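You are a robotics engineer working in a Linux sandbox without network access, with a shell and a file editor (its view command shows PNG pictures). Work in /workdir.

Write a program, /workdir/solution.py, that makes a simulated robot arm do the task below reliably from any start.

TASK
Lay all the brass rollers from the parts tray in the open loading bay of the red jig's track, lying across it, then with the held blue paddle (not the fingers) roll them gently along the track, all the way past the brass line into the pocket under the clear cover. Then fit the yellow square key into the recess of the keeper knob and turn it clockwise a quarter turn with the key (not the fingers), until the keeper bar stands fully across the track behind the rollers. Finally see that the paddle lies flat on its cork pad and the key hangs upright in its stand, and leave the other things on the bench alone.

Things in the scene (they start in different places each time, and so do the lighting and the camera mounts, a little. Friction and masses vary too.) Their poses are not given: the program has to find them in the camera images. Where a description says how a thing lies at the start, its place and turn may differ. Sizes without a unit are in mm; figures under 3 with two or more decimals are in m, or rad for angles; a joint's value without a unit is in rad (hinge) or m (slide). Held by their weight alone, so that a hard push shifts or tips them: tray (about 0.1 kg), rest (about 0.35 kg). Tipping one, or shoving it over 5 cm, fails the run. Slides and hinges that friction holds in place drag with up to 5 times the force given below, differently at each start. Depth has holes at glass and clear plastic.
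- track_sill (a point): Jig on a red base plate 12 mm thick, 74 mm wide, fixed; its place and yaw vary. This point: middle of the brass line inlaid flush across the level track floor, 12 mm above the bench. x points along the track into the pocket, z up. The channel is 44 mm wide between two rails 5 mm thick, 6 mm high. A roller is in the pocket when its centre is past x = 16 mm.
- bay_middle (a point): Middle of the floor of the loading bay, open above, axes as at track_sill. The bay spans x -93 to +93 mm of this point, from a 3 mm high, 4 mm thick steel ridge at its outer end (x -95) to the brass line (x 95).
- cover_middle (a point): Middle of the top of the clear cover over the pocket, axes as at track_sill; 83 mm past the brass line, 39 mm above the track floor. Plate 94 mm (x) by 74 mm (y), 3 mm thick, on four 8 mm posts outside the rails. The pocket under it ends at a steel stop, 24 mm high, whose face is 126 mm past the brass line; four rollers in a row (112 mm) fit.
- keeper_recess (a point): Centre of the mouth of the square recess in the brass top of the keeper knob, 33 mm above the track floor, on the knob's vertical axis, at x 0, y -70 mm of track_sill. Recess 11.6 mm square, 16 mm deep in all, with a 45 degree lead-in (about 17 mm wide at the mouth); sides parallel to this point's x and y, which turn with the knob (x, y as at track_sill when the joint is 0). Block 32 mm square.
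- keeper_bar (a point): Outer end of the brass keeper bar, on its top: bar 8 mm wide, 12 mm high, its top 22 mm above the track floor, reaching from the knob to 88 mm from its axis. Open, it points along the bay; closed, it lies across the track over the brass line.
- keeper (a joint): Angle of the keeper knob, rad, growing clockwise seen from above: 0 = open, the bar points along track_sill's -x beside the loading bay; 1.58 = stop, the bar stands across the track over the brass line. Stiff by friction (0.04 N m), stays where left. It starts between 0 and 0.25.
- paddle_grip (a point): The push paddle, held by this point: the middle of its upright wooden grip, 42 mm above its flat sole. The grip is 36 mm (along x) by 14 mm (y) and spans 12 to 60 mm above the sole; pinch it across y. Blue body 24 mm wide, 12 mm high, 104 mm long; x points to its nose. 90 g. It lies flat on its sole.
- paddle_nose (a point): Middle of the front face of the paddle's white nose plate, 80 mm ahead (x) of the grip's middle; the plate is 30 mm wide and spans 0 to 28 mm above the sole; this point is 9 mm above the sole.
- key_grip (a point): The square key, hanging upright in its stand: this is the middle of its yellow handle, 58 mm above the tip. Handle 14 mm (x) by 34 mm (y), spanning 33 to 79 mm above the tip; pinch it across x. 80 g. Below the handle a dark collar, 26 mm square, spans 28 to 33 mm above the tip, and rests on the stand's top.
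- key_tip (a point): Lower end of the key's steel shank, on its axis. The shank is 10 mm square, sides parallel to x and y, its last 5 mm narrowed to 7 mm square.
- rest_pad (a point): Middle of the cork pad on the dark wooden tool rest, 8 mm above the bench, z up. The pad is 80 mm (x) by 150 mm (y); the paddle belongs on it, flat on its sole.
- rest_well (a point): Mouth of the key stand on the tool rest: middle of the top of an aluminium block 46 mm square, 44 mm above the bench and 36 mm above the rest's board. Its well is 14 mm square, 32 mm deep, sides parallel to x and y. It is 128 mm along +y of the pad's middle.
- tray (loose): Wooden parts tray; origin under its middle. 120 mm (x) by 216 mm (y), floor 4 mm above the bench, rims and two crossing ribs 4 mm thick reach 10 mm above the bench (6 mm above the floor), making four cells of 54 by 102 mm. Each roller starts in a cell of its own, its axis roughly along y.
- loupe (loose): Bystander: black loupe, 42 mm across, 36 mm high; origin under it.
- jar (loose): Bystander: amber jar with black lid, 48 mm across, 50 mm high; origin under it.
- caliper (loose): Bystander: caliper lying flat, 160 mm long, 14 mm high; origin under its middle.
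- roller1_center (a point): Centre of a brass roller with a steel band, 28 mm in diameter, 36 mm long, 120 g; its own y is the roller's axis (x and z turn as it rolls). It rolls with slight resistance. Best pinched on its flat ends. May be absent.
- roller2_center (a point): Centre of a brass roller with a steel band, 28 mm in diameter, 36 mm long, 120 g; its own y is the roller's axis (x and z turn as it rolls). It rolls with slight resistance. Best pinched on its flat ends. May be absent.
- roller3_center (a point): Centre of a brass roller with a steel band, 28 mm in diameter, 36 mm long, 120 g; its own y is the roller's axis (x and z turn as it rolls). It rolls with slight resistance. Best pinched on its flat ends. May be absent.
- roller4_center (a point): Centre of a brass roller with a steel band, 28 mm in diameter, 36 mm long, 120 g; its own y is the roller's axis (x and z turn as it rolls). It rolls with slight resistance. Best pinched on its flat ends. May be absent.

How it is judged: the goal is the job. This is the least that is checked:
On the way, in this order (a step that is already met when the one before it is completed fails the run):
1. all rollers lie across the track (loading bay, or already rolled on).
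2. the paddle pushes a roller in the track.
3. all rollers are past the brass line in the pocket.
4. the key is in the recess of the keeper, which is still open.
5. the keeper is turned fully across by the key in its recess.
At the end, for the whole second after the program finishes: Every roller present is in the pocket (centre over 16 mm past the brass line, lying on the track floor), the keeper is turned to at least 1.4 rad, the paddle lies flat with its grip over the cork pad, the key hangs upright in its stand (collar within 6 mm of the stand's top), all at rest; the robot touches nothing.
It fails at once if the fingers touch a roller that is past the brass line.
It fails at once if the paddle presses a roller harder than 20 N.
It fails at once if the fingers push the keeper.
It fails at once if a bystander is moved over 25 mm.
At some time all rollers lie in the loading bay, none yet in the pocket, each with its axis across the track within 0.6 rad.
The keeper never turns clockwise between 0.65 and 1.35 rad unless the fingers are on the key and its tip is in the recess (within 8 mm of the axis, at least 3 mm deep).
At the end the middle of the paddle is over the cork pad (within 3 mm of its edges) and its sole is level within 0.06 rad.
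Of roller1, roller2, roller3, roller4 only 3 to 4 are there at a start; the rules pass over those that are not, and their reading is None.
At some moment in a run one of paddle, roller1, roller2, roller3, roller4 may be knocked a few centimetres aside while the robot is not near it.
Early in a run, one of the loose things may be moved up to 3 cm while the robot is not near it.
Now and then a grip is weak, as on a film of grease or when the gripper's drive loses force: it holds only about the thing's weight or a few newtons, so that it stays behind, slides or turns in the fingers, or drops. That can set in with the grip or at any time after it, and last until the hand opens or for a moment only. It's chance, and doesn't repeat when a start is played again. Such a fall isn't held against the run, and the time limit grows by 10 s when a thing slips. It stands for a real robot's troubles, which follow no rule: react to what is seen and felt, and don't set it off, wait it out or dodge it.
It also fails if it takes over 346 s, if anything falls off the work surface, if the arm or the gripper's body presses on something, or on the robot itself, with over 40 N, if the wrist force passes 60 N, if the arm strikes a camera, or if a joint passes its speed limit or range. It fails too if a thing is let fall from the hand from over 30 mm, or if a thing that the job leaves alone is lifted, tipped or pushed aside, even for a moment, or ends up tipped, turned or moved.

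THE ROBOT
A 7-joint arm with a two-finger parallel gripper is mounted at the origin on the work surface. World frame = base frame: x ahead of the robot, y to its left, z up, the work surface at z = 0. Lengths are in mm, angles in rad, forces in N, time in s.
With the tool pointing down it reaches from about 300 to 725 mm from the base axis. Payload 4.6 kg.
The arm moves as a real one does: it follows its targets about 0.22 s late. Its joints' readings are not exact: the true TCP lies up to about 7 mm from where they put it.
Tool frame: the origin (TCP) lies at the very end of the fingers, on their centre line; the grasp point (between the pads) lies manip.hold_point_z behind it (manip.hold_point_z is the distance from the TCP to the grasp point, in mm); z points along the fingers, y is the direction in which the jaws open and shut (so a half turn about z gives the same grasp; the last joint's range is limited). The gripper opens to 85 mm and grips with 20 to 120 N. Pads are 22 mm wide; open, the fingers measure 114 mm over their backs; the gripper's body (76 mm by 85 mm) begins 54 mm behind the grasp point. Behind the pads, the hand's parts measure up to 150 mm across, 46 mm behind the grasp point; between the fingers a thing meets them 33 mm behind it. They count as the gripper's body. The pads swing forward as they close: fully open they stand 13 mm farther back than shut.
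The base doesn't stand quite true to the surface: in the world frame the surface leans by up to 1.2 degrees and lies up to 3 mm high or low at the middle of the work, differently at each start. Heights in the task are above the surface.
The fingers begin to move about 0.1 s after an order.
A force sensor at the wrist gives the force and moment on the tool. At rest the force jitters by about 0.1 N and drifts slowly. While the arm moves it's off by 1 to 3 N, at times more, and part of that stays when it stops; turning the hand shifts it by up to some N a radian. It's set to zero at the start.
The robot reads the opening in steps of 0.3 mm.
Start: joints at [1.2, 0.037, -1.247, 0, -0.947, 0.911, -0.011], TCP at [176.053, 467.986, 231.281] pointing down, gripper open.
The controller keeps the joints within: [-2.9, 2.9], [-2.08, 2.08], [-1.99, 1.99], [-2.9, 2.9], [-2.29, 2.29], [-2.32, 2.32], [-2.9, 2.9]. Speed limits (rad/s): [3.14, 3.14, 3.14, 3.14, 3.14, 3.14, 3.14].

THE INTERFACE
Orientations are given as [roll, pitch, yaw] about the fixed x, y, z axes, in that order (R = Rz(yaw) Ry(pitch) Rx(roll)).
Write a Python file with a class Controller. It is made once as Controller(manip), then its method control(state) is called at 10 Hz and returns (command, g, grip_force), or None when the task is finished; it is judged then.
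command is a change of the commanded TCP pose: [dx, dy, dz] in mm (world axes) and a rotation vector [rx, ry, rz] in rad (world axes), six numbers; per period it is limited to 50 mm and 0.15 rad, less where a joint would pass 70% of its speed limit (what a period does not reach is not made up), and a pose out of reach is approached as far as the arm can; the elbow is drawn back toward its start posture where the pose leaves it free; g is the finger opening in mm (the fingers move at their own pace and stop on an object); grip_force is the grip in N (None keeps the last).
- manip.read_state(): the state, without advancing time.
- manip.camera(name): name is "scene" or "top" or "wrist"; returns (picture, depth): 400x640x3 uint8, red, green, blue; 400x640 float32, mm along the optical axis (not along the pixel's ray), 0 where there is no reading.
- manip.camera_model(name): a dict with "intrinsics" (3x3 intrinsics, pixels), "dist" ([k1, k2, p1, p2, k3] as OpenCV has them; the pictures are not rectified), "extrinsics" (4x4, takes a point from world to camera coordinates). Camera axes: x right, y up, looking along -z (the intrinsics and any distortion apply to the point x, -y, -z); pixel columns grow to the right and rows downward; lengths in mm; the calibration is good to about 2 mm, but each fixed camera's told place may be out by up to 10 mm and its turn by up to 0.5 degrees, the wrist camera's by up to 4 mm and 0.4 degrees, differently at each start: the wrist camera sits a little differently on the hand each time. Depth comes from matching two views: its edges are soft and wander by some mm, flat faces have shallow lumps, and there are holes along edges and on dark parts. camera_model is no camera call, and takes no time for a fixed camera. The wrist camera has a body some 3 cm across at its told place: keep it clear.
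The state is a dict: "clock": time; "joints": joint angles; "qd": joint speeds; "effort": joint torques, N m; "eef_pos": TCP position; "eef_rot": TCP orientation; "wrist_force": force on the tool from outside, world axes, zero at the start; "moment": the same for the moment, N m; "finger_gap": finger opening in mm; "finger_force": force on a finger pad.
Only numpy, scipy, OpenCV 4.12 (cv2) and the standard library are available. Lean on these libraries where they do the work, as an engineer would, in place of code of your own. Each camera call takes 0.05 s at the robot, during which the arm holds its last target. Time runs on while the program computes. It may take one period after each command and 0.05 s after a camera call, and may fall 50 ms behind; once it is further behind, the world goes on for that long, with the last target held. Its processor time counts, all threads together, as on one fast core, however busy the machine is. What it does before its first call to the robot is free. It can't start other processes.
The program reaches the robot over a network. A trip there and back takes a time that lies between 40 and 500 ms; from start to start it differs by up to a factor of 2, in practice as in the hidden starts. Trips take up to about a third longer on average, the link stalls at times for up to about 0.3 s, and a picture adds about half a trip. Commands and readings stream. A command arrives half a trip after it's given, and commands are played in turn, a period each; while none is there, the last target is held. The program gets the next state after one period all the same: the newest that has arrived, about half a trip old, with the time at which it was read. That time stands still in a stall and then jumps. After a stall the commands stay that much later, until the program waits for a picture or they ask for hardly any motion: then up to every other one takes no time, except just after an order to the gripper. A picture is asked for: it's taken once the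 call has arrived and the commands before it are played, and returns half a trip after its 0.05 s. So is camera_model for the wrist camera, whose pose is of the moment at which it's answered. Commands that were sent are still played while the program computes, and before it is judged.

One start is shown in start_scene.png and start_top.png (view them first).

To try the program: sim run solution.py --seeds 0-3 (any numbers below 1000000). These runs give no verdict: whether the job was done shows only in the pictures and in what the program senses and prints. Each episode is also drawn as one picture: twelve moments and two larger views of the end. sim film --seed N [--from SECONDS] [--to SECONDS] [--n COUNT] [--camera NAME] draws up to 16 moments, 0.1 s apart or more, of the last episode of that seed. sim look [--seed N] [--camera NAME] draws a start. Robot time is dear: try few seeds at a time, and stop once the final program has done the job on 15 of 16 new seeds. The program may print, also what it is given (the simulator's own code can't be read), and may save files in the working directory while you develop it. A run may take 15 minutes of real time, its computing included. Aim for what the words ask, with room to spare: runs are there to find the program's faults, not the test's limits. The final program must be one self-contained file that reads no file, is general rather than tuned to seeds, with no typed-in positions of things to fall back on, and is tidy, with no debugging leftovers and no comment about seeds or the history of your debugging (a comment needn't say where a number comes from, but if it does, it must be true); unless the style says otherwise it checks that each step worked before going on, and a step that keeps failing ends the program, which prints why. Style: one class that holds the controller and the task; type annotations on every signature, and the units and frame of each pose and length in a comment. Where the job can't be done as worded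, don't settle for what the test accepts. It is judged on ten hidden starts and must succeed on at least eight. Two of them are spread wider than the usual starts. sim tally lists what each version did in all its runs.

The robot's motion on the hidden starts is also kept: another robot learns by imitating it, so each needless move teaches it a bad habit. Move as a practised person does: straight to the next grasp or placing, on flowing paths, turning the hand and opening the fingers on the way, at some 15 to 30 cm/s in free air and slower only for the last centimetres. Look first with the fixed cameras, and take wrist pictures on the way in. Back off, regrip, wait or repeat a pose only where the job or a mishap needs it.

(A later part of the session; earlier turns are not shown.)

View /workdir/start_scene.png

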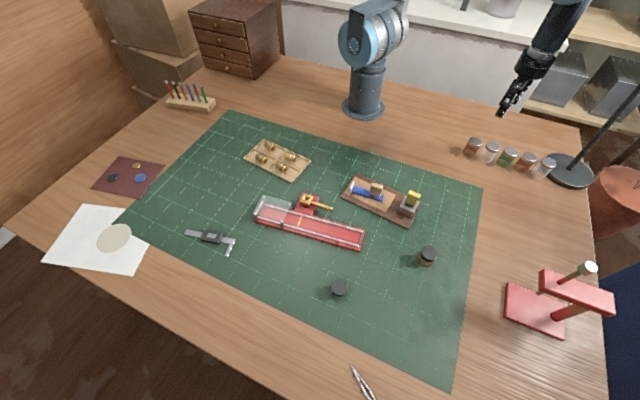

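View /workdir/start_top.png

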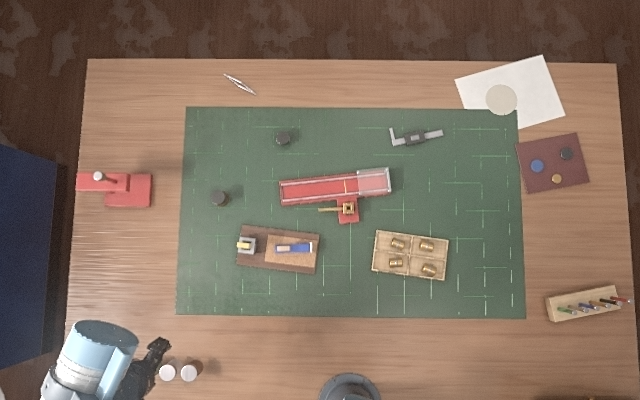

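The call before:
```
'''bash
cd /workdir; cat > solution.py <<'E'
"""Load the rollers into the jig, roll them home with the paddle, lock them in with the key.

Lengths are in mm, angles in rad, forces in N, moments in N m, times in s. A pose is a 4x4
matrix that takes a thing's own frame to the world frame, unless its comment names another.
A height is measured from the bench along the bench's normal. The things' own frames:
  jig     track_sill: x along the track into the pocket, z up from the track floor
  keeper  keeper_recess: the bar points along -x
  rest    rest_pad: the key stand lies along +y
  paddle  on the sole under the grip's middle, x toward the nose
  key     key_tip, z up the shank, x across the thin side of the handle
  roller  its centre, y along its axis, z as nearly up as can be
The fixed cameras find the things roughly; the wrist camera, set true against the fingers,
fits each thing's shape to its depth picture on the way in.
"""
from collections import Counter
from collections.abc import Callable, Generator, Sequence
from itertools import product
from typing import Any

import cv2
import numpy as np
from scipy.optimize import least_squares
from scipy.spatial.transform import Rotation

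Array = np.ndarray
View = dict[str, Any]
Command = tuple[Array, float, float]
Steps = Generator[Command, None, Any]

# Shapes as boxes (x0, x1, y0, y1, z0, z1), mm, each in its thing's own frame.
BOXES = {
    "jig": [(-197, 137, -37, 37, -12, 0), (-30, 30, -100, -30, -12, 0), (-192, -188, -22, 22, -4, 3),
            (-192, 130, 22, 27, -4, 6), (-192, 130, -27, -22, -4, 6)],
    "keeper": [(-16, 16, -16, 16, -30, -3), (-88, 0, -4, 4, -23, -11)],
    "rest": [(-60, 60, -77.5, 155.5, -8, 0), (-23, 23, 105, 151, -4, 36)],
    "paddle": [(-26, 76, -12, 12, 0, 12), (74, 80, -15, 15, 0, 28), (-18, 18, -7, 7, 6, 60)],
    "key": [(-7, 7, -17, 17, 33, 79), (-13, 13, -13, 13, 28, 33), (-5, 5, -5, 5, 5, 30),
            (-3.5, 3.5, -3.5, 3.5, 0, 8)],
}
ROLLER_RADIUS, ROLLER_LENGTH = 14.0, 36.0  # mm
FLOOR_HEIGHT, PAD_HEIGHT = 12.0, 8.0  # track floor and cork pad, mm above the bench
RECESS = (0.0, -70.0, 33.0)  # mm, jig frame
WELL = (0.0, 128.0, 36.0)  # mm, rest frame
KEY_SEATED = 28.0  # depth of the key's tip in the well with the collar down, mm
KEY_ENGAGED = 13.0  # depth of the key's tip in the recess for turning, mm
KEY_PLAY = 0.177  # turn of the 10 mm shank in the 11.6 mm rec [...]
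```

        """Feed the key from pose mouth (world) depth mm into its hole, yielding sideways."""
        tool, up = self._tool_for(mouth), mouth[:3, 2]
        rest_force = self.state["wrist_force"].copy()
        yield from self._glide([tool[:3, 3] + 12.0 * up], tool, finish=5.0, finish_speed=25.0, stop=False)
        self.way_out = [tool[:3, 3] + 12.0 * up]
        fed = 0.0  # mm
        for _ in range(50):
            force = self.state["wrist_force"] - rest_force
            feed = min((2.0 if fed < 13.0 else 4.0) * np.clip(1.0 - force @ up / 8.0, -0.5, 1.0), depth - fed)
            fed += feed
            yield from self._step(self._pose(self._side_step(force) - feed * up) @ self.target)
            reached = (tool[:3, 3] - self.state["eef_pos"]) @ up
            if reached > depth - 3.0 and force @ up < 8.0 and fed > depth - 0.5:
                self.way_out = [self.target[:3, 3] + (depth + 12.0) * up]
                return
        raise RuntimeError("the key does not go in")

    def _twist(self, angle: float) -> Steps:
        """Turn the key by angle (rad) clockwise about its shank, or until the keeper's stop is felt."""
        up, rest_force, rest_moment = self._up(), self.state["wrist_force"].copy(), self.state["moment"].copy()
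        turned, rate = 0.0, 0.0  # rad, rad per period
        while angle - turned > 1e-3 and (self.state["moment"] - rest_moment) @ up < 0.5:
            rate = min(rate + 0.03, 0.1, max(0.25 * (angle - turned), 0.025), angle - turned)
            turned += rate
            tip = self._pose((self.target @ self.held)[:3, 3])
            turn = tip @ self._pose(turn=-rate * up) @ np.linalg.inv(tip)
            give = self._pose(self._side_step((self.state["wrist_force"] - rest_force) * 0.5))
            yield from self._step(give @ turn @ self.target)
        self.way_out = [self.target[:3, 3] + (KEY_ENGAGED + 12.0) * up]

    # ------------------------------------------------------------------ motion

    def _step(self, target: Array) -> Steps:
        """Command one period's move to a TCP pose (world); notice if the held thing is gone."""
        turn = Rotation.from_matrix(target[:3, :3] @ self.target[:3, :3].T).as_rotvec()
        command = np.concatenate([target[:3, 3] - self.target[:3, 3], turn])
        self.target = target
        yield command, self.gap, self.grip_force
        if self.holding and self.state["finger_gap"] < self.held_width - 6.0:
            name, self.holding = self.holding, None
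            self.poses.pop(name, None)
            raise RuntimeError(f"the {name} slipped out of the fingers")

    def _wait(self, periods: int) -> Steps:
        for _ in range(periods):
            yield from self._step(self.target)

    def _settle(self, tolerance: float) -> Steps:
        """Let the arm catch up to within tolerance (mm, turns counted at a 150 mm lever)."""
        for _ in range(15):
            off = np.linalg.inv(self.target) @ self._tool_pose(self.state)
            if np.linalg.norm(off[:3, 3]) + 150.0 * Rotation.from_matrix(off[:3, :3]).magnitude() < tolerance:
                return
            yield from self._wait(1)
        self.target = self._tool_pose(self.state)  # the arm did not get there: go on from where it is

    def _halt(self) -> Steps:
        """After a mishap, drop whatever way out has already been passed."""
        self.way_out = [point for point in self.way_out if point[2] > self.target[2, 3]]
        yield from ()

    def _travel(self, goal: Array, gap: float | None = None) -> Steps:
        """Arc through free air to a TCP pose (world); the fingers go to gap (mm) on the way."""
        lead, self.way_out = self.way_out, []
        start, end = (lead[-1] if lead else self.target[:3, 3]), goal[:3, 3]
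        line = np.linspace(start, end, 21)
        hang = 0.0  # of the held thing below the TCP, mm
        if self.holding:
            hang = -min(self._apply(self.target @ self.held, self.skins[self.holding][0])[:, 2] - self.target[2, 3])
        tops = np.full(len(line), 58.0)  # height of the obstacles along the way, mm
        for name, top, reach in (("paddle", 60.0, 55.0), ("key", 79.0, 55.0)):
            if name in self.poses and name != self.holding:
                peak = self._apply(self.poses[name], np.array([0.0, 0.0, top]))
                near = np.linalg.norm(line[:, :2] - peak[:2], axis=1) < reach + 45.0 * (self.holding == "paddle")
                tops[near] = np.maximum(tops[near], self._height(peak))
        cruise = tops.max() + hang + 14.0
        vias = list(lead)
        span = np.linalg.norm(end[:2] - start[:2])
        if span > 40.0:
            if self._height(start) < cruise:
                vias = lead[:-1] + [start + (cruise - self._height(start)) * self._up()]
            inner = line[np.argmin(np.linalg.norm(line[:, :2], axis=1))].copy()
            if np.linalg.norm(inner[:2]) < min(INNER_REACH, *np.linalg.norm(line[[0, -1], :2], axis=1) - 10.0):
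                inner[:2] *= (INNER_REACH + 30.0) / np.linalg.norm(inner[:2])
                vias.append(inner + max(cruise - self._height(inner), 0.0) * self._up())
            if self._height(end) < cruise - 8.0:
                vias.append(end + (cruise - self._height(end)) * self._up())
        clear = np.linalg.norm(start - self.target[:3, 3])
        yield from self._glide(vias, goal, clear=clear, gap=gap)

    def _glide(self, vias: Sequence[Array], goal: Array, speed: float = FAST, finish: float = 0.0,
               finish_speed: float = SLOW, clear: float = 0.0, gap: float | None = None,
               limit: float = BUMP_FORCE, stop: bool = True) -> Steps:
        """Move to a TCP pose (world) past via points (mm, world), with the corners rounded.

        The first `clear` mm go straight with the hand as it is, the last `finish` mm go at
        finish_speed (mm/s) with the turn done. A force over limit (N) backs the hand off.
        """
        corners = [self.target[:3, 3], *vias, goal[:3, 3]]
        path = [corners[0]]
        share = np.linspace(0.0, 1.0, 12)[:, None]
        for index in range(1, len(corners) - 1):
            before, corner, after = path[-1], corners[index], corners[index + 1]
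            room = np.linalg.norm(before - corner) - (0.7 * clear if index == 1 else 0.0)
            entry = corner + (before - corner) * np.clip(room, 0.0, 90.0) / max(np.linalg.norm(before - corner), 1e-6)
            leave = corner + (after - corner) * min(0.5, 60.0 / max(np.linalg.norm(after - corner), 1e-6))
            path.extend((1 - share) ** 2 * entry + 2 * share * (1 - share) * corner + share ** 2 * leave)
        path = np.array([*path, corners[-1]])
        along = np.concatenate([[0.0], np.cumsum(np.linalg.norm(np.diff(path, axis=0), axis=1) + 1e-4)])
        length = along[-1]
        marks = np.linspace(0.0, length, 200)  # mm along the path
        first, last = self._split(self.target), self._split(goal)
        turn_from = min(0.8 * clear, 0.5 * length)
        turn_to = max(length - 2.0 * finish, turn_from + 0.3 * length)
        phase = np.clip((marks - turn_from) / (turn_to - turn_from), 0.0, 1.0)
        phase = 0.5 * phase + 0.25 * (1.0 - np.cos(np.pi * phase))
        sweep = np.linalg.norm((last - first) * (2.0, 2.0, 1.0))  # tilting swings the whole wrist
        pace = np.minimum(speed, TURN_RATE / (sweep * np.gradient(phase, marks) + 1e-9))
        pace[marks > length - finish] = np.minimum(pace, finish_speed)[marks > length - finish]
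        pace[0], pace[-1] = 0.0, (0.0 if stop else finish_speed)
        pace = np.sqrt(np.min(pace ** 2 + 2 * ACCELERATION * np.abs(marks[:, None] - marks), axis=1))
        times = np.concatenate([[0.0], np.cumsum(2 * np.diff(marks) / (pace[1:] + pace[:-1]))])
        rest_force = self.state["wrist_force"].copy()
        trail = [self.target]
        for time in np.linspace(0.0, times[-1], int(np.ceil(times[-1] / PERIOD)) + 1)[1:]:
            mark = np.interp(time, times, marks)
            if gap is not None and mark >= min(clear, length):
                self.gap = gap
            point = [np.interp(mark, along, path[:, axis]) for axis in range(3)]
            trail.append(self._join(point, first + (last - first) * np.interp(mark, marks, phase)))
            yield from self._step(trail[-1])
            if np.linalg.norm(self.state["wrist_force"] - rest_force) > limit:
                for pose in trail[-3:-12:-2]:
                    yield from self._step(pose)
                yield from self._settle(3.0)
                raise RuntimeError("the hand ran into something")

    # ------------------------------------------------------------------ pictures

    def _lens(self, camera: str) -> dict[str, Array]:
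        """Intrinsics, pixel rays (unit depth) and told pose (world) of a camera, OpenCV axes."""
        if camera not in self.lenses:
            model = self.manip.camera_model(camera)
            pixels = np.mgrid[:400, :640][::-1].reshape(2, -1).T.astype(np.float32)
            rays = cv2.undistortPoints(pixels[:, None].copy(), model["intrinsics"], model["dist"])
            self.lenses[camera] = {**model, "pose": np.linalg.inv(model["extrinsics"]) @ POINTING_DOWN,
                                   "rays": cv2.convertPointsToHomogeneous(rays).reshape(400, 640, 3)}
        return self.lenses[camera]

    def _view(self, camera: str, picture: tuple[Array, Array], pose: Array) -> View:
        """Points (mm, world), heights (mm) and colour masks of a picture from camera pose (world)."""
        lens, (rgb, depth) = self._lens(camera), picture
        points = cv2.transform(lens["rays"] * depth[..., None], pose[:3])
        filled = np.where(depth > 0, depth, cv2.medianBlur(depth, 3))
        smooth = cv2.blur(filled, (3, 3))
        slope = cv2.magnitude(cv2.Sobel(smooth, -1, 1, 0), cv2.Sobel(smooth, -1, 0, 1)) / 8
        sound = (depth > 0) & (slope < 3.0 * depth / lens["intrinsics"][0, 0])  # not a blurred edge
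        sample = points[::6, ::6][sound[::6, ::6]].astype(float)
        reach = np.linalg.norm(sample[:, :2] - pose[:2, 3], axis=1) < 0.9 * pose[2, 3] + 100.0 * (camera == "scene")
        sample = sample[reach & (np.abs(sample[:, 2]) < 35.0)]
        if len(sample) < 200:
            raise RuntimeError(f"the {camera} camera does not see the bench")
        rows = np.column_stack([sample[:, :2], np.ones(len(sample))])
        plane = self.bench + (0.0, 0.0, np.percentile(sample[:, 2] - rows @ self.bench, 30))
        for band in (8.0, 4.0, 3.0, 2.0, 2.0, 1.5, 1.5):
            on = np.abs(rows @ plane - sample[:, 2]) < band
            plane = np.linalg.lstsq(rows[on], sample[on, 2], rcond=None)[0]
        height = cv2.transform(points, np.array([[-plane[0], -plane[1], 1.0, -plane[2]]]))
        hsv = cv2.cvtColor(rgb, cv2.COLOR_RGB2HSV)

        def colour(hue_from: int, hue_to: int, saturation: int, value: int) -> Array:
            return cv2.inRange(hsv, (hue_from, saturation, value), (hue_to, 255, 255)) > 0

        return {"lens": lens, "pose": pose, "depth": depth, "points": points, "height": height, "plane": plane,
                "sound": sound, "scene": sound, "red": colour(0, 4, 75, 60) | colour(170, 180, 75, 60),
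                "brass": colour(9, 30, 60, 40), "paddle": colour(102, 122, 70, 50), "key": colour(26, 36, 60, 90)}

    def _fixed_view(self, camera: str) -> View:
        """A fixed camera's view, cut to the arm's reach and set down on the known bench plane."""
        view = self._view(camera, self.manip.camera(camera), self._lens(camera)["pose"])
        points, height = view["points"], view["height"]
        points[..., 2] = height + points[..., :2] @ self.bench[:2] + self.bench[2]
        radius = np.hypot(points[..., 0], points[..., 1])
        view["scene"] = (view["depth"] > 0) & (radius > 260) & (radius < 800) & (height > -15) & (height < 110)
        view["scene"] &= points[..., 0] > 0.45 * radius
        return view

    def _set_wrist_camera(self) -> None:
        """Correct the told mount so that the open pads are seen where they are known to be."""
        picture = self.manip.camera("wrist")
        tool = self._tool_pose(self.state)
        self.mount = np.linalg.inv(tool) @ self._lens("wrist")["pose"]
        view = self._view("wrist", picture, tool @ self.mount)
        self.bench = view["plane"]
        local = cv2.transform(view["points"], np.linalg.inv(tool)[:3])
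        x, y, z = np.moveaxis(local, -1, 0)
        half_gap, half_pad, tip_z = 42.6, 11.0, -13.0  # open pads, mm, tool frame
        fingers = (view["depth"] > 0) & (np.abs(np.abs(y) - half_gap) < 16.0) & (np.abs(x) < 17.0)
        pads = fingers & (z > -42.0) & (z < -22.0)
        inner = [np.median(y[pads & (np.abs(x) < 4.0) & (np.abs(side * y - half_gap) < 4.5)]) for side in (1, -1)]
        outward = np.abs(y - np.mean(inner)) - half_gap
        front = np.median(x[pads & (outward > 2.0) & (outward < 5.5) & (x > 4.0)])
        outline = fingers & (z < 0.0) & (outward > 1.5) & (outward < 7.0)
        tips = []
        for side in (1, -1):
            rows, columns = np.nonzero(outline & (side * y > 0))
            row = np.sort(rows)[4]
            ray = self.mount[:3, :3] @ view["lens"]["rays"][row, columns[rows == row][0]]
            tips.append(self.mount[2, 3] + ray[2] * (front - self.mount[0, 3]) / ray[0])
        error = np.array([front - half_pad, np.mean(inner), np.mean(tips) - tip_z])  # mm, tool frame
        if np.linalg.norm(error) < 8.0:
            self.mount[:3, 3] -= error
            self.bench[2] += error[2]

    def _survey(self) -> None:
        """Find everything roughly in the top camera's picture."""
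        self._set_wrist_camera()
        view = self._fixed_view("top")
        red = self._blobs(view, view["red"] & (view["height"] < 22.0), closing=5)
        keys = self._blobs(view, view["height"] > 76.0)
        if not red or not keys:
            raise RuntimeError("the top camera does not show the jig and the key")
        middle, yaw = self._axis(red[0])
        guesses = [self._level(middle, FLOOR_HEIGHT, yaw + flip) @ self._pose((70.0, 8.0, 0.0)) for flip in (0, np.pi)]
        fits = [self._fit("jig", guess, red[0], MOVE_FLAT, (12.0, 4.0)) for guess in guesses]
        self.poses["jig"] = min(fits, key=lambda jig: np.abs(self._distance("jig", jig, red[0])).mean())
        self.poses["keeper"] = self.poses["jig"] @ self._pose(RECESS, (0, 0, -0.12))
        self._spot_tool(view, "paddle")
        if "paddle" not in self.poses:
            raise RuntimeError("the top camera does not show the paddle")
        pad = self._apply(self.poses["paddle"], np.array([PADDLE_MIDDLE_X, 0.0, 0.0]))
        well = min((blob.mean(axis=0) for blob in keys), key=lambda point: np.linalg.norm(point - pad))
        yaw = np.arctan2(*(well - pad)[1::-1]) - np.pi / 2
        self.poses["rest"] = self._level(well, PAD_HEIGHT, yaw) @ self._pose((0.0, -WELL[1], 0.0))
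        self.poses["key"] = self.poses["rest"] @ self._pose(np.subtract(WELL, (0.0, 0.0, KEY_SEATED)))
        self._spot_rollers(view)
        self.roller_count = int(np.clip(len(self.rollers), 3, 4))

    def _spot_missing(self) -> None:
        for camera in ("top", "scene"):
            view = self._fixed_view(camera)
            for name in ("paddle", "key"):
                if name not in self.poses:
                    self._spot_tool(view, name)
            if len(self.rollers) < self.roller_count:
                self._spot_rollers(view)

    def _spot_tool(self, view: View, name: str) -> None:
        """Rough pose of the paddle or key from its colour in a fixed camera's view."""
        blobs = self._blobs(view, view[name] & (view["height"] > 4.0), closing=3)
        if blobs and len(blobs[0]) >= 25:
            middle, yaw = self._axis(blobs[0])
            yaw = np.arctan2(-abs(np.sin(yaw)), np.cos(yaw) * -np.sign(np.sin(yaw)))
            sole = max(np.median(self._height(blobs[0])) - 12.0, 0.0)
            self.poses[name] = self._level(middle, sole, yaw) @ self._pose((-42.0 * (name == "paddle"), 0.0, 0.0))

    def _spot_rollers(self, view: View) -> None:
        """Add the brass lumps in a fixed camera's view that nothing known accounts for."""
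        raised = cv2.blur(view["height"], (3, 3)) > 17.0
        for blob, brass in zip(*self._blobs(view, raised, tally=view["brass"])):
            middle, yaw = self._axis(blob)
            top = np.percentile(self._height(blob), 90)
            known = [np.min(self._distance(name, pose, middle[None])) < 22.0
                     for name, pose in self.poses.items() if name in ("keeper", "paddle", "key")]
            known += [np.linalg.norm((roller[:3, 3] - middle)[:2]) < 32.0 for roller in self.rollers]
            if 25 <= len(blob) <= 400 and brass > 0.45 and 21.0 < top < 60.0 and not any(known):
                self.rollers.append(self._level(middle, max(top - 13.0, ROLLER_RADIUS), yaw - np.pi / 2))

    def _blobs(self, view: View, mask: Array, closing: int = 1, tally: Array | None = None) -> Any:
        """Points (mm, world) of each patch of a mask, largest first; with tally, its share in each."""
        mask = mask & view["scene"]
        joined = cv2.morphologyEx(mask.astype(np.uint8), cv2.MORPH_CLOSE, np.ones((closing, closing), np.uint8))
        _, labels, stats, _ = cv2.connectedComponentsWithStats(joined)
        order = [k + 1 for k in np.argsort(-stats[1:, cv2.CC_STAT_AREA])[:16] if stats[k + 1, cv2.CC_STAT_AREA] >= 8]
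        labels, points = labels[mask], view["points"][mask].astype(float)
        blobs = [points[labels == k] for k in order]
        return blobs if tally is None else (blobs, [tally[mask][labels == k].mean() for k in order])

    def _look(self) -> Steps:
        """Take a wrist picture as the arm comes to rest and update everything that it shows."""
        yield from self._settle(3.5)
        before = self.state
        picture = self.manip.camera("wrist")
        self.state = self.manip.read_state()
        # The picture is taken between the two readings, when the arm has nearly reached the second.
        first, last = self._tool_pose(before), self._tool_pose(self.state)
        tool = self._join(0.2 * first[:3, 3] + 0.8 * last[:3, 3], 0.2 * self._split(first) + 0.8 * self._split(last))
        return self._interpret(picture, tool)

    def _interpret(self, picture: tuple[Array, Array], tool: Array) -> View:
        """Update the poses from a wrist picture taken with the TCP at pose tool (world)."""
        view = self._view("wrist", picture, tool @ self.mount)
        self.bench = view["plane"]
        x, y, z = cv2.split(cv2.transform(view["points"], np.linalg.inv(tool)[:3]))
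        hand = (z < -48.0) | ((z < 8.0) & (np.abs(x) < 14.0) & (np.abs(y) > self.state["finger_gap"] / 2 - 1.5))
        hand |= (z < -20.0) & (np.abs(x) < 24.0) & (np.abs(y) > self.state["finger_gap"] / 2 + 4.0)
        view["scene"] = view["sound"] & ~hand & (np.hypot(x, y) < 330.0)
        # What is left unexplained shrinks as each known thing claims its points.
        spare = view["scene"] & (view["height"] > 3.0)
        if self.holding:
            points = view["points"][spare & (z < 70.0) & (np.hypot(x, y) < 110.0) & (view["height"] > 16.0)]
            self._fit_held(view, tool, points)
            self._claim(view, spare, self.holding, tool @ self.held, 4.0)
        self._fit_jig(view, spare)
        self._fit_rest(view, spare)
        for name in ("key", "paddle"):
            if name != self.holding:
                self._fit_tool(view, spare, name)
        self._fit_rollers(view, spare)
        return view

    def _claim(self, view: View, spare: Array, name: str, pose: Array, margin: float) -> None:
        """Strike from the mask spare the points within margin (mm) of a thing at pose (world)."""
        index = np.flatnonzero(spare)
        spare.flat[index[self._near(name, pose, view["points"].reshape(-1, 3)[index], margin)]] = False

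    def _fit_held(self, view: View, tool: Array, points: Array) -> None:
        """Follow the held thing's slide and turn between the pads; points: mm, world."""
        grasp = tool @ self._pose((0.0, 0.0, -self.manip.hold_point_z))
        free = (0, 2) if self.holding == "roller" else (0, 2, 4)
        best, best_score = tool @ self.held, -np.inf
        for swing in (0.0, -0.35, 0.35, -0.7, 0.7):
            guess = grasp @ self._pose(turn=(0, swing, 0)) @ np.linalg.inv(grasp) @ tool @ self.held
            pose = self._fit(self.holding, guess, points, free, (5.0, 1.5), frame=grasp)
            seen, refuted = self._match(view, self.holding, pose)
            if seen - refuted > best_score + 0.03:
                best, best_score = pose, seen - refuted
            if self.holding == "roller" or refuted < 0.15 * seen:
                break
        if best_score > 0.05:
            self.held = np.linalg.inv(tool) @ best

    def _fit_jig(self, view: View, spare: Array) -> None:
        old = self.poses["jig"]
        jig = self._level(old[:3, 3], FLOOR_HEIGHT, self._yaw(old))
        red = view["points"][spare & view["red"] & (np.abs(view["height"] - FLOOR_HEIGHT) < 2.5)]
        red = red[self._near("jig", jig, red, 35.0)]
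        over_jig = self._near("jig", jig, np.array([[*view["pose"][:2, 3], jig[2, 3]]]), 130.0)[0]
        if len(red) > 3000 and over_jig:
            jig = self._fit("jig", jig, red, MOVE_FLAT, (12.0, 3.0))
            jig = self._fit("jig", jig, view["points"][spare], MOVE_LEVEL, (1.5,), count=2000)
        keeper = jig @ np.linalg.inv(old) @ self.poses["keeper"]
        self.poses["jig"] = jig
        self._claim(view, spare, "jig", jig, 3.0)
        points = view["points"][spare & view["brass"] & (view["height"] > 28.0) & (view["height"] < 48.0)]
        points = points[np.linalg.norm(points - keeper[:3, 3], axis=1) < 95.0][::3]
        turned = [jig @ self._pose(RECESS, (0, 0, -angle)) for angle in np.arange(-0.04, 1.64, 0.05)]
        bar = points[(np.linalg.norm(points - keeper[:3, 3], axis=1) > 30.0) & (self._height(points) < 36.0)]
        votes = [np.sum(np.abs(self._distance("keeper", pose, bar)) < 1.5) for pose in turned]
        if over_jig and max(votes) > 40:
            guess = turned[int(np.argmax(votes))]
            fitted = self._fit("keeper", guess, view["points"][spare], MOVE_FLAT, (2.5, 1.0), count=1200)
            seen, refuted = self._match(view, "keeper", fitted)
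            if refuted < 0.25 * seen and np.linalg.norm(fitted[:3, 3] - guess[:3, 3]) < 5.0:
                keeper = fitted
        self.poses["keeper"] = keeper
        self._claim(view, spare, "keeper", keeper, 5.0)

    def _fit_rest(self, view: View, spare: Array) -> None:
        old = self.poses["rest"]
        rest = self._level(old[:3, 3], PAD_HEIGHT, self._yaw(old))
        over_rest = self._near("rest", rest, np.array([[*view["pose"][:2, 3], rest[2, 3]]]), 70.0)[0]
        if over_rest:
            level = (np.abs(view["height"] - PAD_HEIGHT) < 1.5) | (np.abs(view["height"] - PAD_HEIGHT - WELL[2]) < 1.5)
            fitted = self._fit("rest", rest, view["points"][spare & level], MOVE_FLAT, (10.0, 3.0))
            fitted = self._fit("rest", fitted, view["points"][spare], MOVE_LEVEL, (1.5,), count=2000)
            seen, refuted = self._match(view, "rest", fitted)
            if refuted < 0.15 * seen:
                rest = fitted
        for name in ("paddle", "key"):
            if name in self.poses and self._near("rest", old, self.poses[name][None, :3, 3], 5.0)[0]:
                self.poses[name] = rest @ np.linalg.inv(old) @ self.poses[name]
        self.poses["rest"] = rest
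        self._claim(view, spare, "rest", rest, 2.5)

    def _fit_tool(self, view: View, spare: Array, name: str) -> None:
        """Fit the paddle or key where it was; failing that, wherever its colour shows."""
        points = view["points"][spare]

        def judged(guess: Array, free: Sequence[int]) -> tuple[float, Array]:  # poses: world
            pose = self._fit(name, guess, points, free, (6.0, 1.5))
            seen, refuted = self._match(view, name, pose)
            return seen - 2.0 * refuted, pose

        fits, wanted = [], name not in self.poses
        if not wanted:
            seen, refuted = self._match(view, name, self.poses[name])
            if seen + refuted < 0.3 or np.linalg.norm((self.poses[name] - view["pose"])[:2, 3]) > 230.0:
                self._claim(view, spare, name, self.poses[name], 15.0)
                return
            fits = [judged(self.poses[name], MOVE_LEVEL)]
        if wanted or fits[0][0] < 0.35:
            fits += [judged(guess, MOVE_FREE) for guess in self._tool_guesses(view, spare, name)]
        score, pose = max(fits, key=lambda fit: fit[0], default=(0.0, None))
        if score > 0.15:
            self.poses[name] = pose
            self._claim(view, spare, name, pose, 4.0)
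        elif not wanted and self._match(view, name, self.poses[name])[1] > 0.3:
            del self.poses[name]

    def _tool_guesses(self, view: View, spare: Array, name: str) -> list[Array]:
        """Poses (world) that the paddle or key may have, upright or toppled, given its colour."""
        guesses = []
        if name == "key":
            guesses = [self.poses[socket] @ self._pose(tip, (0, 0, yaw)) for yaw in (0.0, np.pi / 2)
                       for socket, tip in (("keeper", (0, 0, -16.0)), ("rest", np.subtract(WELL, (0, 0, KEY_SEATED))))]
            guesses = [guess for guess in guesses if self._match(view, name, guess)[0] > 0.1]
        blobs = self._blobs(view, spare & view[name], closing=9)
        if blobs and len(blobs[0]) > 150:
            middle, yaw = self._axis(blobs[0])
            top = np.percentile(self._height(blobs[0]), 75)
            if name == "paddle":
                lies = [((0, 0, 0), (38.0, 0, 12.0)), ((np.pi / 2, 0, 0), (26.0, 12.0, 6.0)),
                        ((-np.pi / 2, 0, 0), (26.0, -12.0, 6.0))]
                yaws = (0.0, np.pi)
            else:
                lies = [((0, -np.pi / 2, 0), (7.0, 0, 56.0)), ((np.pi / 2, 0, 0), (0, 17.0, 56.0))]
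                yaws = np.arange(4) * np.pi / 2
            guesses += [self._level(middle, top, yaw + extra) @ self._pose(turn=turn) @ self._pose(np.negative(face))
                        for extra, (turn, face) in product(yaws, lies)]
        return guesses

    def _fit_rollers(self, view: View, spare: Array) -> None:
        """Fit a cylinder under each brass crest, and forget the rollers that are seen to be gone."""
        height = np.where(spare, cv2.blur(view["height"], (3, 3)), 0.0).astype(np.float32)
        pixel = (view["pose"][2, 3] - 30.0) / view["lens"]["intrinsics"][0, 0]  # mm
        window = np.ones((2 * int(11.0 / pixel) + 1,) * 2, np.uint8)
        crest = (height > 22.0) & (height > cv2.dilate(height, window) - 3.5)
        points = view["points"][spare & (view["height"] > 12.0)]
        found = []
        for blob, brass in zip(*self._blobs(view, crest, tally=view["brass"])):
            if brass < 0.3 or not 120.0 < len(blob) * pixel ** 2 < 1300.0:
                continue
            middle, yaw = self._axis(blob)
            top = np.percentile(self._height(blob), 80)
            guesses = [self._level(middle, top - ROLLER_RADIUS, yaw + turn) for turn in (np.pi / 2, 0.0)]
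            guesses.append(self._level(middle, top - ROLLER_LENGTH / 2, 0.0) @ self._pose(turn=(np.pi / 2, 0, 0)))
            for guess in guesses:
                roller = self._fit("roller", guess, points, (0, 1, 2, 3, 5), (2.0, 1.0), count=350)
                seen, refuted = self._match(view, "roller", roller)
                close = self._distance("roller", roller, blob)
                if seen > 0.35 and refuted < 0.12 and np.mean(np.abs(close) < 1.5) > 0.8:
                    if all(np.linalg.norm((other - roller)[:3, 3]) > 22.0 for other in found):
                        found.append(roller @ self._pose(turn=(0, np.arctan2(roller[2, 0], roller[2, 2]), 0)))
                    break
        kept = [roller for roller in self.rollers
                if all(np.linalg.norm((other - roller)[:3, 3]) > 26.0 for other in found)
                and (self._roller_place(roller) == "pocket" or self._match(view, "roller", roller)[1] < 0.5)]
        self.rollers = found + kept
        self.roller_count = min(max(self.roller_count, len(found) + (self.holding == "roller")), 4)

    # ------------------------------------------------------------------ shapes

    @staticmethod
    def _box_distance(boxes: Array, points: Array) -> Array:
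        """Signed distance (mm) from points to a union of boxes given in the same frame."""
        beyond = [np.maximum(boxes[:, 2 * k, None] - points[:, k], points[:, k] - boxes[:, 2 * k + 1, None])
                  for k in range(3)]
        outside = np.sqrt(sum(np.maximum(side, 0.0) ** 2 for side in beyond))
        return (outside + np.minimum(np.maximum.reduce(beyond), 0.0)).min(axis=0)

    def _distance(self, name: str, pose: Array, points: Array) -> Array:
        """Signed distance (mm) from points (world) to the surface of a thing at pose (world)."""
        local = (points - pose[:3, 3]) @ pose[:3, :3]
        if name != "roller":
            return self._box_distance(self.boxes[name], local)
        radial = np.hypot(local[:, 0], local[:, 2]) - ROLLER_RADIUS
        axial = np.abs(local[:, 1]) - ROLLER_LENGTH / 2
        return np.hypot(np.maximum(radial, 0.0), np.maximum(axial, 0.0)) + np.minimum(np.maximum(radial, axial), 0.0)

    def _near(self, name: str, pose: Array, points: Array, margin: float) -> Array:
        """Mask of the points (world) within margin (mm) of a thing at pose (world)."""
        skin = self._apply(pose, self.skins[name][0])
        low, high = skin.min(axis=0) - margin - 2.0, skin.max(axis=0) + margin + 2.0
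        near = (points[:, 0] > low[0]) & (points[:, 0] < high[0]) & (points[:, 1] > low[1]) & (points[:, 1] < high[1])
        near[near] = self._distance(name, pose.astype(np.float32), points[near]) < margin
        return near

    def _sample_skin(self, name: str) -> tuple[Array, Array]:
        """Points (mm) on a thing's surface and their normals, in its own frame."""
        pitch = 5.0 if name in ("jig", "rest") else 2.5
        grid = np.mgrid[-200.3:160:pitch, -103.3:160:pitch, -33.3:85:pitch].reshape(3, -1).T
        distance = self._distance(name, np.eye(4), grid)
        grid, distance = grid[np.abs(distance) < pitch / 2], distance[np.abs(distance) < pitch / 2]
        normals = np.column_stack([self._distance(name, np.eye(4), grid + 0.01 * axis) - distance for axis in np.eye(3)])
        normals /= np.linalg.norm(normals, axis=1, keepdims=True) + 1e-12
        return grid - normals * distance[:, None], normals

    def _fit(self, name: str, pose: Array, points: Array, free: Sequence[int], scales: Sequence[float],
             frame: Array | None = None, count: int = 600) -> Array:
        """Move a thing from pose (world) onto points (mm, world), at ever finer scales (mm).

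        It may move along the free axes of frame (world), which is its own frame by default.
        """
        for scale in scales:
            near = points[::max(len(points) // (8 * count), 1)] if scale > 2.0 else points
            near = near[self._near(name, pose, near, 3.0 * scale)]
            if len(near) < 30:
                break
            near = near[::max(len(near) // count, 1)].astype(float)
            axes = pose if frame is None else frame
            within = np.linalg.inv(axes) @ pose

            def moved(values: Array) -> Array:  # values: mm, turns as mm at a 50 mm lever
                twist = np.zeros(6)
                twist[list(free)] = values
                return axes @ self._pose(twist[:3], twist[3:] / 50.0) @ within

            def misfit(values: Array) -> Array:  # mm; a weak pull keeps unseen directions still
                return np.concatenate([self._distance(name, moved(values), near), 0.1 * values])

            pose = moved(least_squares(misfit, np.zeros(len(free)), loss="soft_l1", f_scale=0.4 * scale,
                                       max_nfev=10, ftol=2e-3, x_scale=4.0 * scale).x)
        return pose

    def _match(self, view: View, name: str, pose: Array) -> tuple[float, float]:
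        """Shares of the near side of a thing at pose (world) that a view confirms and refutes."""
        relative = np.linalg.inv(view["pose"]) @ pose
        points, normals = self._apply(relative, self.skins[name][0]), self.skins[name][1] @ relative[:3, :3].T
        facing = -np.sum(points * normals, axis=1) / np.linalg.norm(points, axis=1)
        points, weight = points[facing > 0.3], facing[facing > 0.3]
        lens = view["lens"]
        pixels = cv2.projectPoints(points, np.zeros(3), np.zeros(3), lens["intrinsics"], lens["dist"])[0][:, 0]
        inside = np.all((pixels >= 0) & (pixels < (639, 399)), axis=1) & (points[:, 2] > np.abs(points[:, :2]).max(axis=1))
        columns, rows = np.rint(pixels[inside]).astype(int).T
        behind = view["depth"][rows, columns] - points[inside, 2]
        share = weight[inside] / weight.sum()
        return float(share[np.abs(behind) < 3.5].sum()), float(share[behind > 6.0].sum())

    # ------------------------------------------------------------------ frames

    @staticmethod
    def _pose(shift: Sequence[float] = (0.0, 0.0, 0.0), turn: Sequence[float] = (0.0, 0.0, 0.0)) -> Array:
        """Pose from a shift (mm) and a rotation vector (rad)."""
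        pose = np.eye(4)
        pose[:3, :3], pose[:3, 3] = cv2.Rodrigues(np.array(turn, float))[0], shift
        return pose

    @staticmethod
    def _apply(pose: Array, points: Array) -> Array:  # points: mm, from the pose's own frame
        return points @ pose[:3, :3].T + pose[:3, 3]

    @staticmethod
    def _yaw(pose: Array) -> float:  # rad, of the x axis seen from above
        return float(np.arctan2(pose[1, 0], pose[0, 0]))

    @staticmethod
    def _axis(points: Array) -> tuple[Array, float]:  # middle (mm, world) and yaw of the long axis
        longest = np.linalg.eigh(np.cov(points[:, :2].T))[1][:, 1]
        return points.mean(axis=0), float(np.arctan2(longest[1], longest[0]))

    def _tool_pose(self, state: dict[str, Any]) -> Array:  # TCP pose, world, as read
        return self._pose(state["eef_pos"], Rotation.from_euler("xyz", state["eef_rot"]).as_rotvec())

    def _split(self, tool: Array) -> Array:
        """Tilt about world x and y, and yaw (rad) of a TCP pose (world) from pointing down."""
        upright = tool @ POINTING_DOWN
        axis = np.cross((0.0, 0.0, 1.0), upright[:3, 2])
        tilt = axis * np.arctan2(np.linalg.norm(axis), upright[2, 2]) / max(np.linalg.norm(axis), 1e-12)
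        return np.array([tilt[0], tilt[1], self._yaw(self._pose(turn=-tilt) @ upright)])

    def _join(self, point: Sequence[float], angles: Array) -> Array:
        """TCP pose (world) at a point (mm, world), with angles as _split gives them."""
        return self._pose(point, (*angles[:2], 0.0)) @ self._pose(turn=(0, 0, angles[2])) @ POINTING_DOWN

    def _up(self) -> Array:  # the bench's normal, world
        normal = np.array([-self.bench[0], -self.bench[1], 1.0])
        return normal / np.linalg.norm(normal)

    def _height(self, points: Array) -> Any:  # points: mm, world; mm above the bench
        return points[..., 2] - points[..., :2] @ self.bench[:2] - self.bench[2]

    def _level(self, point: Array, height: float, yaw: float) -> Array:
        """Pose (world) square to the bench, at a point's x and y (mm, world) and a height (mm)."""
        z = point[:2] @ self.bench[:2] + self.bench[2] + height
        return self._pose((*point[:2], z), (self.bench[1], -self.bench[0], 0.0)) @ self._pose(turn=(0, 0, yaw))
E
cat > dev/off.py <<'E'
import sys;sys.path.insert(0,'/workdir')
from util import *
import solution,time,glob
class Fake:
    hold_point_z=18.7
    def __init__(s,d): s.d=d
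    def camera(s,c): return s.d[c][0]
    def camera_model(s,c): return s.d[c][1]
def proj(view,P):
    Q=(P-view['pose'][:3,3])@view['pose'][:3,:3];Q[:,2]=np.maximum(Q[:,2],30);Q[:,:2]=np.clip(Q[:,:2],-1.6*Q[:,2:],1.6*Q[:,2:])
    return cv2.projectPoints(Q,np.zeros(3),np.zeros(3),view['lens']['intrinsics'],view['lens']['dist'])[0][:,0]
def draw(im,view,items,s=1):
    o=cv2.resize(im[...,::-1].copy(),None,fx=s,fy=s,interpolation=cv2.INTER_CUBIC)
    for n,T in items:
        L=[]
        if n=='roller':
            a=np.linspace(0,2*np.pi,25)
            L=[np.c_[14*np.cos(a),a*0+y,14*np.sin(a)] for y in(-18,18)]+[np.array([[0,-18,14],[0,18,14.]])]
        else:
            for b in solution.BOXES[n]:
                c=np.array([[b[0],b[2],b[5]],[b[1],b[2],b[5]],[b[1],b[3],b[5]],[b[0],b[3],b[5]],[b[0],b[2],b[5]]],float)
                L.append(np.vstack([np.linspace(c[i],c[i+1],8) for i in range(4)]))
        for l in L:
            uv=(proj(view,l@T[:3,:3].T+T[:3,3])+.5)*s-.5
            cv2.polylines(o,[(uv*8).astype(np.int32)],False,(255,255,0) if n in('jig','rest') else (255,0,255),1,cv2.LINE_AA,3)
    return o
def items(c,tool=None):
    r=[(n,T) for n,T in c.poses.items() if n!=c.holding]+[('roller',T) for T in c.rollers]
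    if c.holding and tool is not None: r.append((c.holding,tool@c.held))
    return r
if __name__=='__main__':
    out=[]
    for f in sorted(glob.glob('data/s_*.pkl')):
        d=pickle.load(open(f,'rb'));c=solution.Controller(Fake(d));c.state=d['st'];t=time.process_time();c._survey();t=time.process_time()-t
        v=c._fixed_view('top');J=c.poses['jig']
        lo=[c._in_jig(c._pose(b.mean(0)))[:2,3].round() for b in c._blobs(v,(v['height']>25)&~v['brass']) if len(b)>60]
        print(round(t,2),c.mount[:3,3]-[84.68,-20.75,-143.75],len(c.rollers),J[:2,3],round(c._yaw(J),2),[l for l in lo if l[0]<-120 and l[1]>-40],[round(c._yaw(r)%np.pi,1) for r in c.rollers])
        v['pose']=v['pose'].copy();v['pose'][2,3]+=(c.bench-v['plane'])@[550,0,1]
        out.append(draw(d['top'][0][0],v,items(c),2)[220:660,340:1000])
    cv2.imwrite('pics/m.png',tile(out[:12],3))
E
python3 dev/off.py
```

View /workdir/pics/m.png

```text
0.35 [2.51 3.22 5.23] 4 [675.4  -54.54] -1.73 [array([-328.,   17.])] [0.4, 2.9, 3.1, 3.1]
0.34 [-0.    0.01 -0.  ] 4 [664.68 -37.12] -1.58 [array([-285.,   73.])] [1.2, 0.6, 0.1, 0.4]
0.35 [ 1.86 -0.5   5.92] 5 [703.53  14.75] -1.49 [] [0.4, 3.1, 0.0, 0.0, 0.2]
0.35 [-0.01  0.01  0.01] 4 [688.93  -2.17] -1.74 [] [3.1, 3.1, 0.4, 0.5]
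0.33 [1.5  2.45 6.1 ] 3 [610.44  52.09] -1.72 [array([-188.,   98.])] [0.4, 3.0, 3.0]
0.36 [-0.  0.  0.] 5 [680.61  52.85] -1.73 [] [0.3, 0.2, 0.2, 2.9, 0.3]
0.36 [-1.37  0.62  7.25] 4 [708.17  28.4 ] -1.71 [] [0.4, 3.1, 3.1, 0.1]
0.35 [-0.01  0.01  0.  ] 4 [689.27  50.65] -1.75 [] [0.4, 0.3, 0.4, 3.0]
0.34 [-0.01  0.    0.01] 4 [630.93  -1.56] -1.72 [array([-229.,   68.])] [0.4, 0.0, 2.9, 3.0]
0.35 [0.   0.01 0.01] 6 [676.44 115.69] 1.55 [] [2.8, 0.4, 2.7, 3.1, 0.1, 0.0]
0.36 [-3.08  3.6   4.76] 5 [665.97  27.28] -1.6 [array([-190.,   86.])] [0.4, 2.7, 0.2, 3.0, 0.1]
0.34 [-0.    0.01  0.  ] 4 [663.72  68.49] -1.69 [] [0.4, 0.8, 2.9, 0.0]
0.35 [-0.01  0.01  0.01] 4 [693.32  -8.33] -1.65 [array([-260.,   30.])] [0.1, 2.8, 0.4, 0.3]
0.35 [ 3.98 -0.63  4.48] 5 [666.91 -38.01] -1.74 [array([-278.,    6.])] [3.0, 3.0, 0.0, 0.1, 0.4]
0.35 [ 1.65 -0.07  5.46] 5 [671.32   9.81] -1.56 [] [0.3, 0.3, 0.3, 3.1, 2.8]
0.36 [-0.    0.01  0.  ] 5 [635.52   6.63] -1.65 [array([-228.,   64.])] [0.5, 0.1, 2.9, 0.4, 0.4]
```

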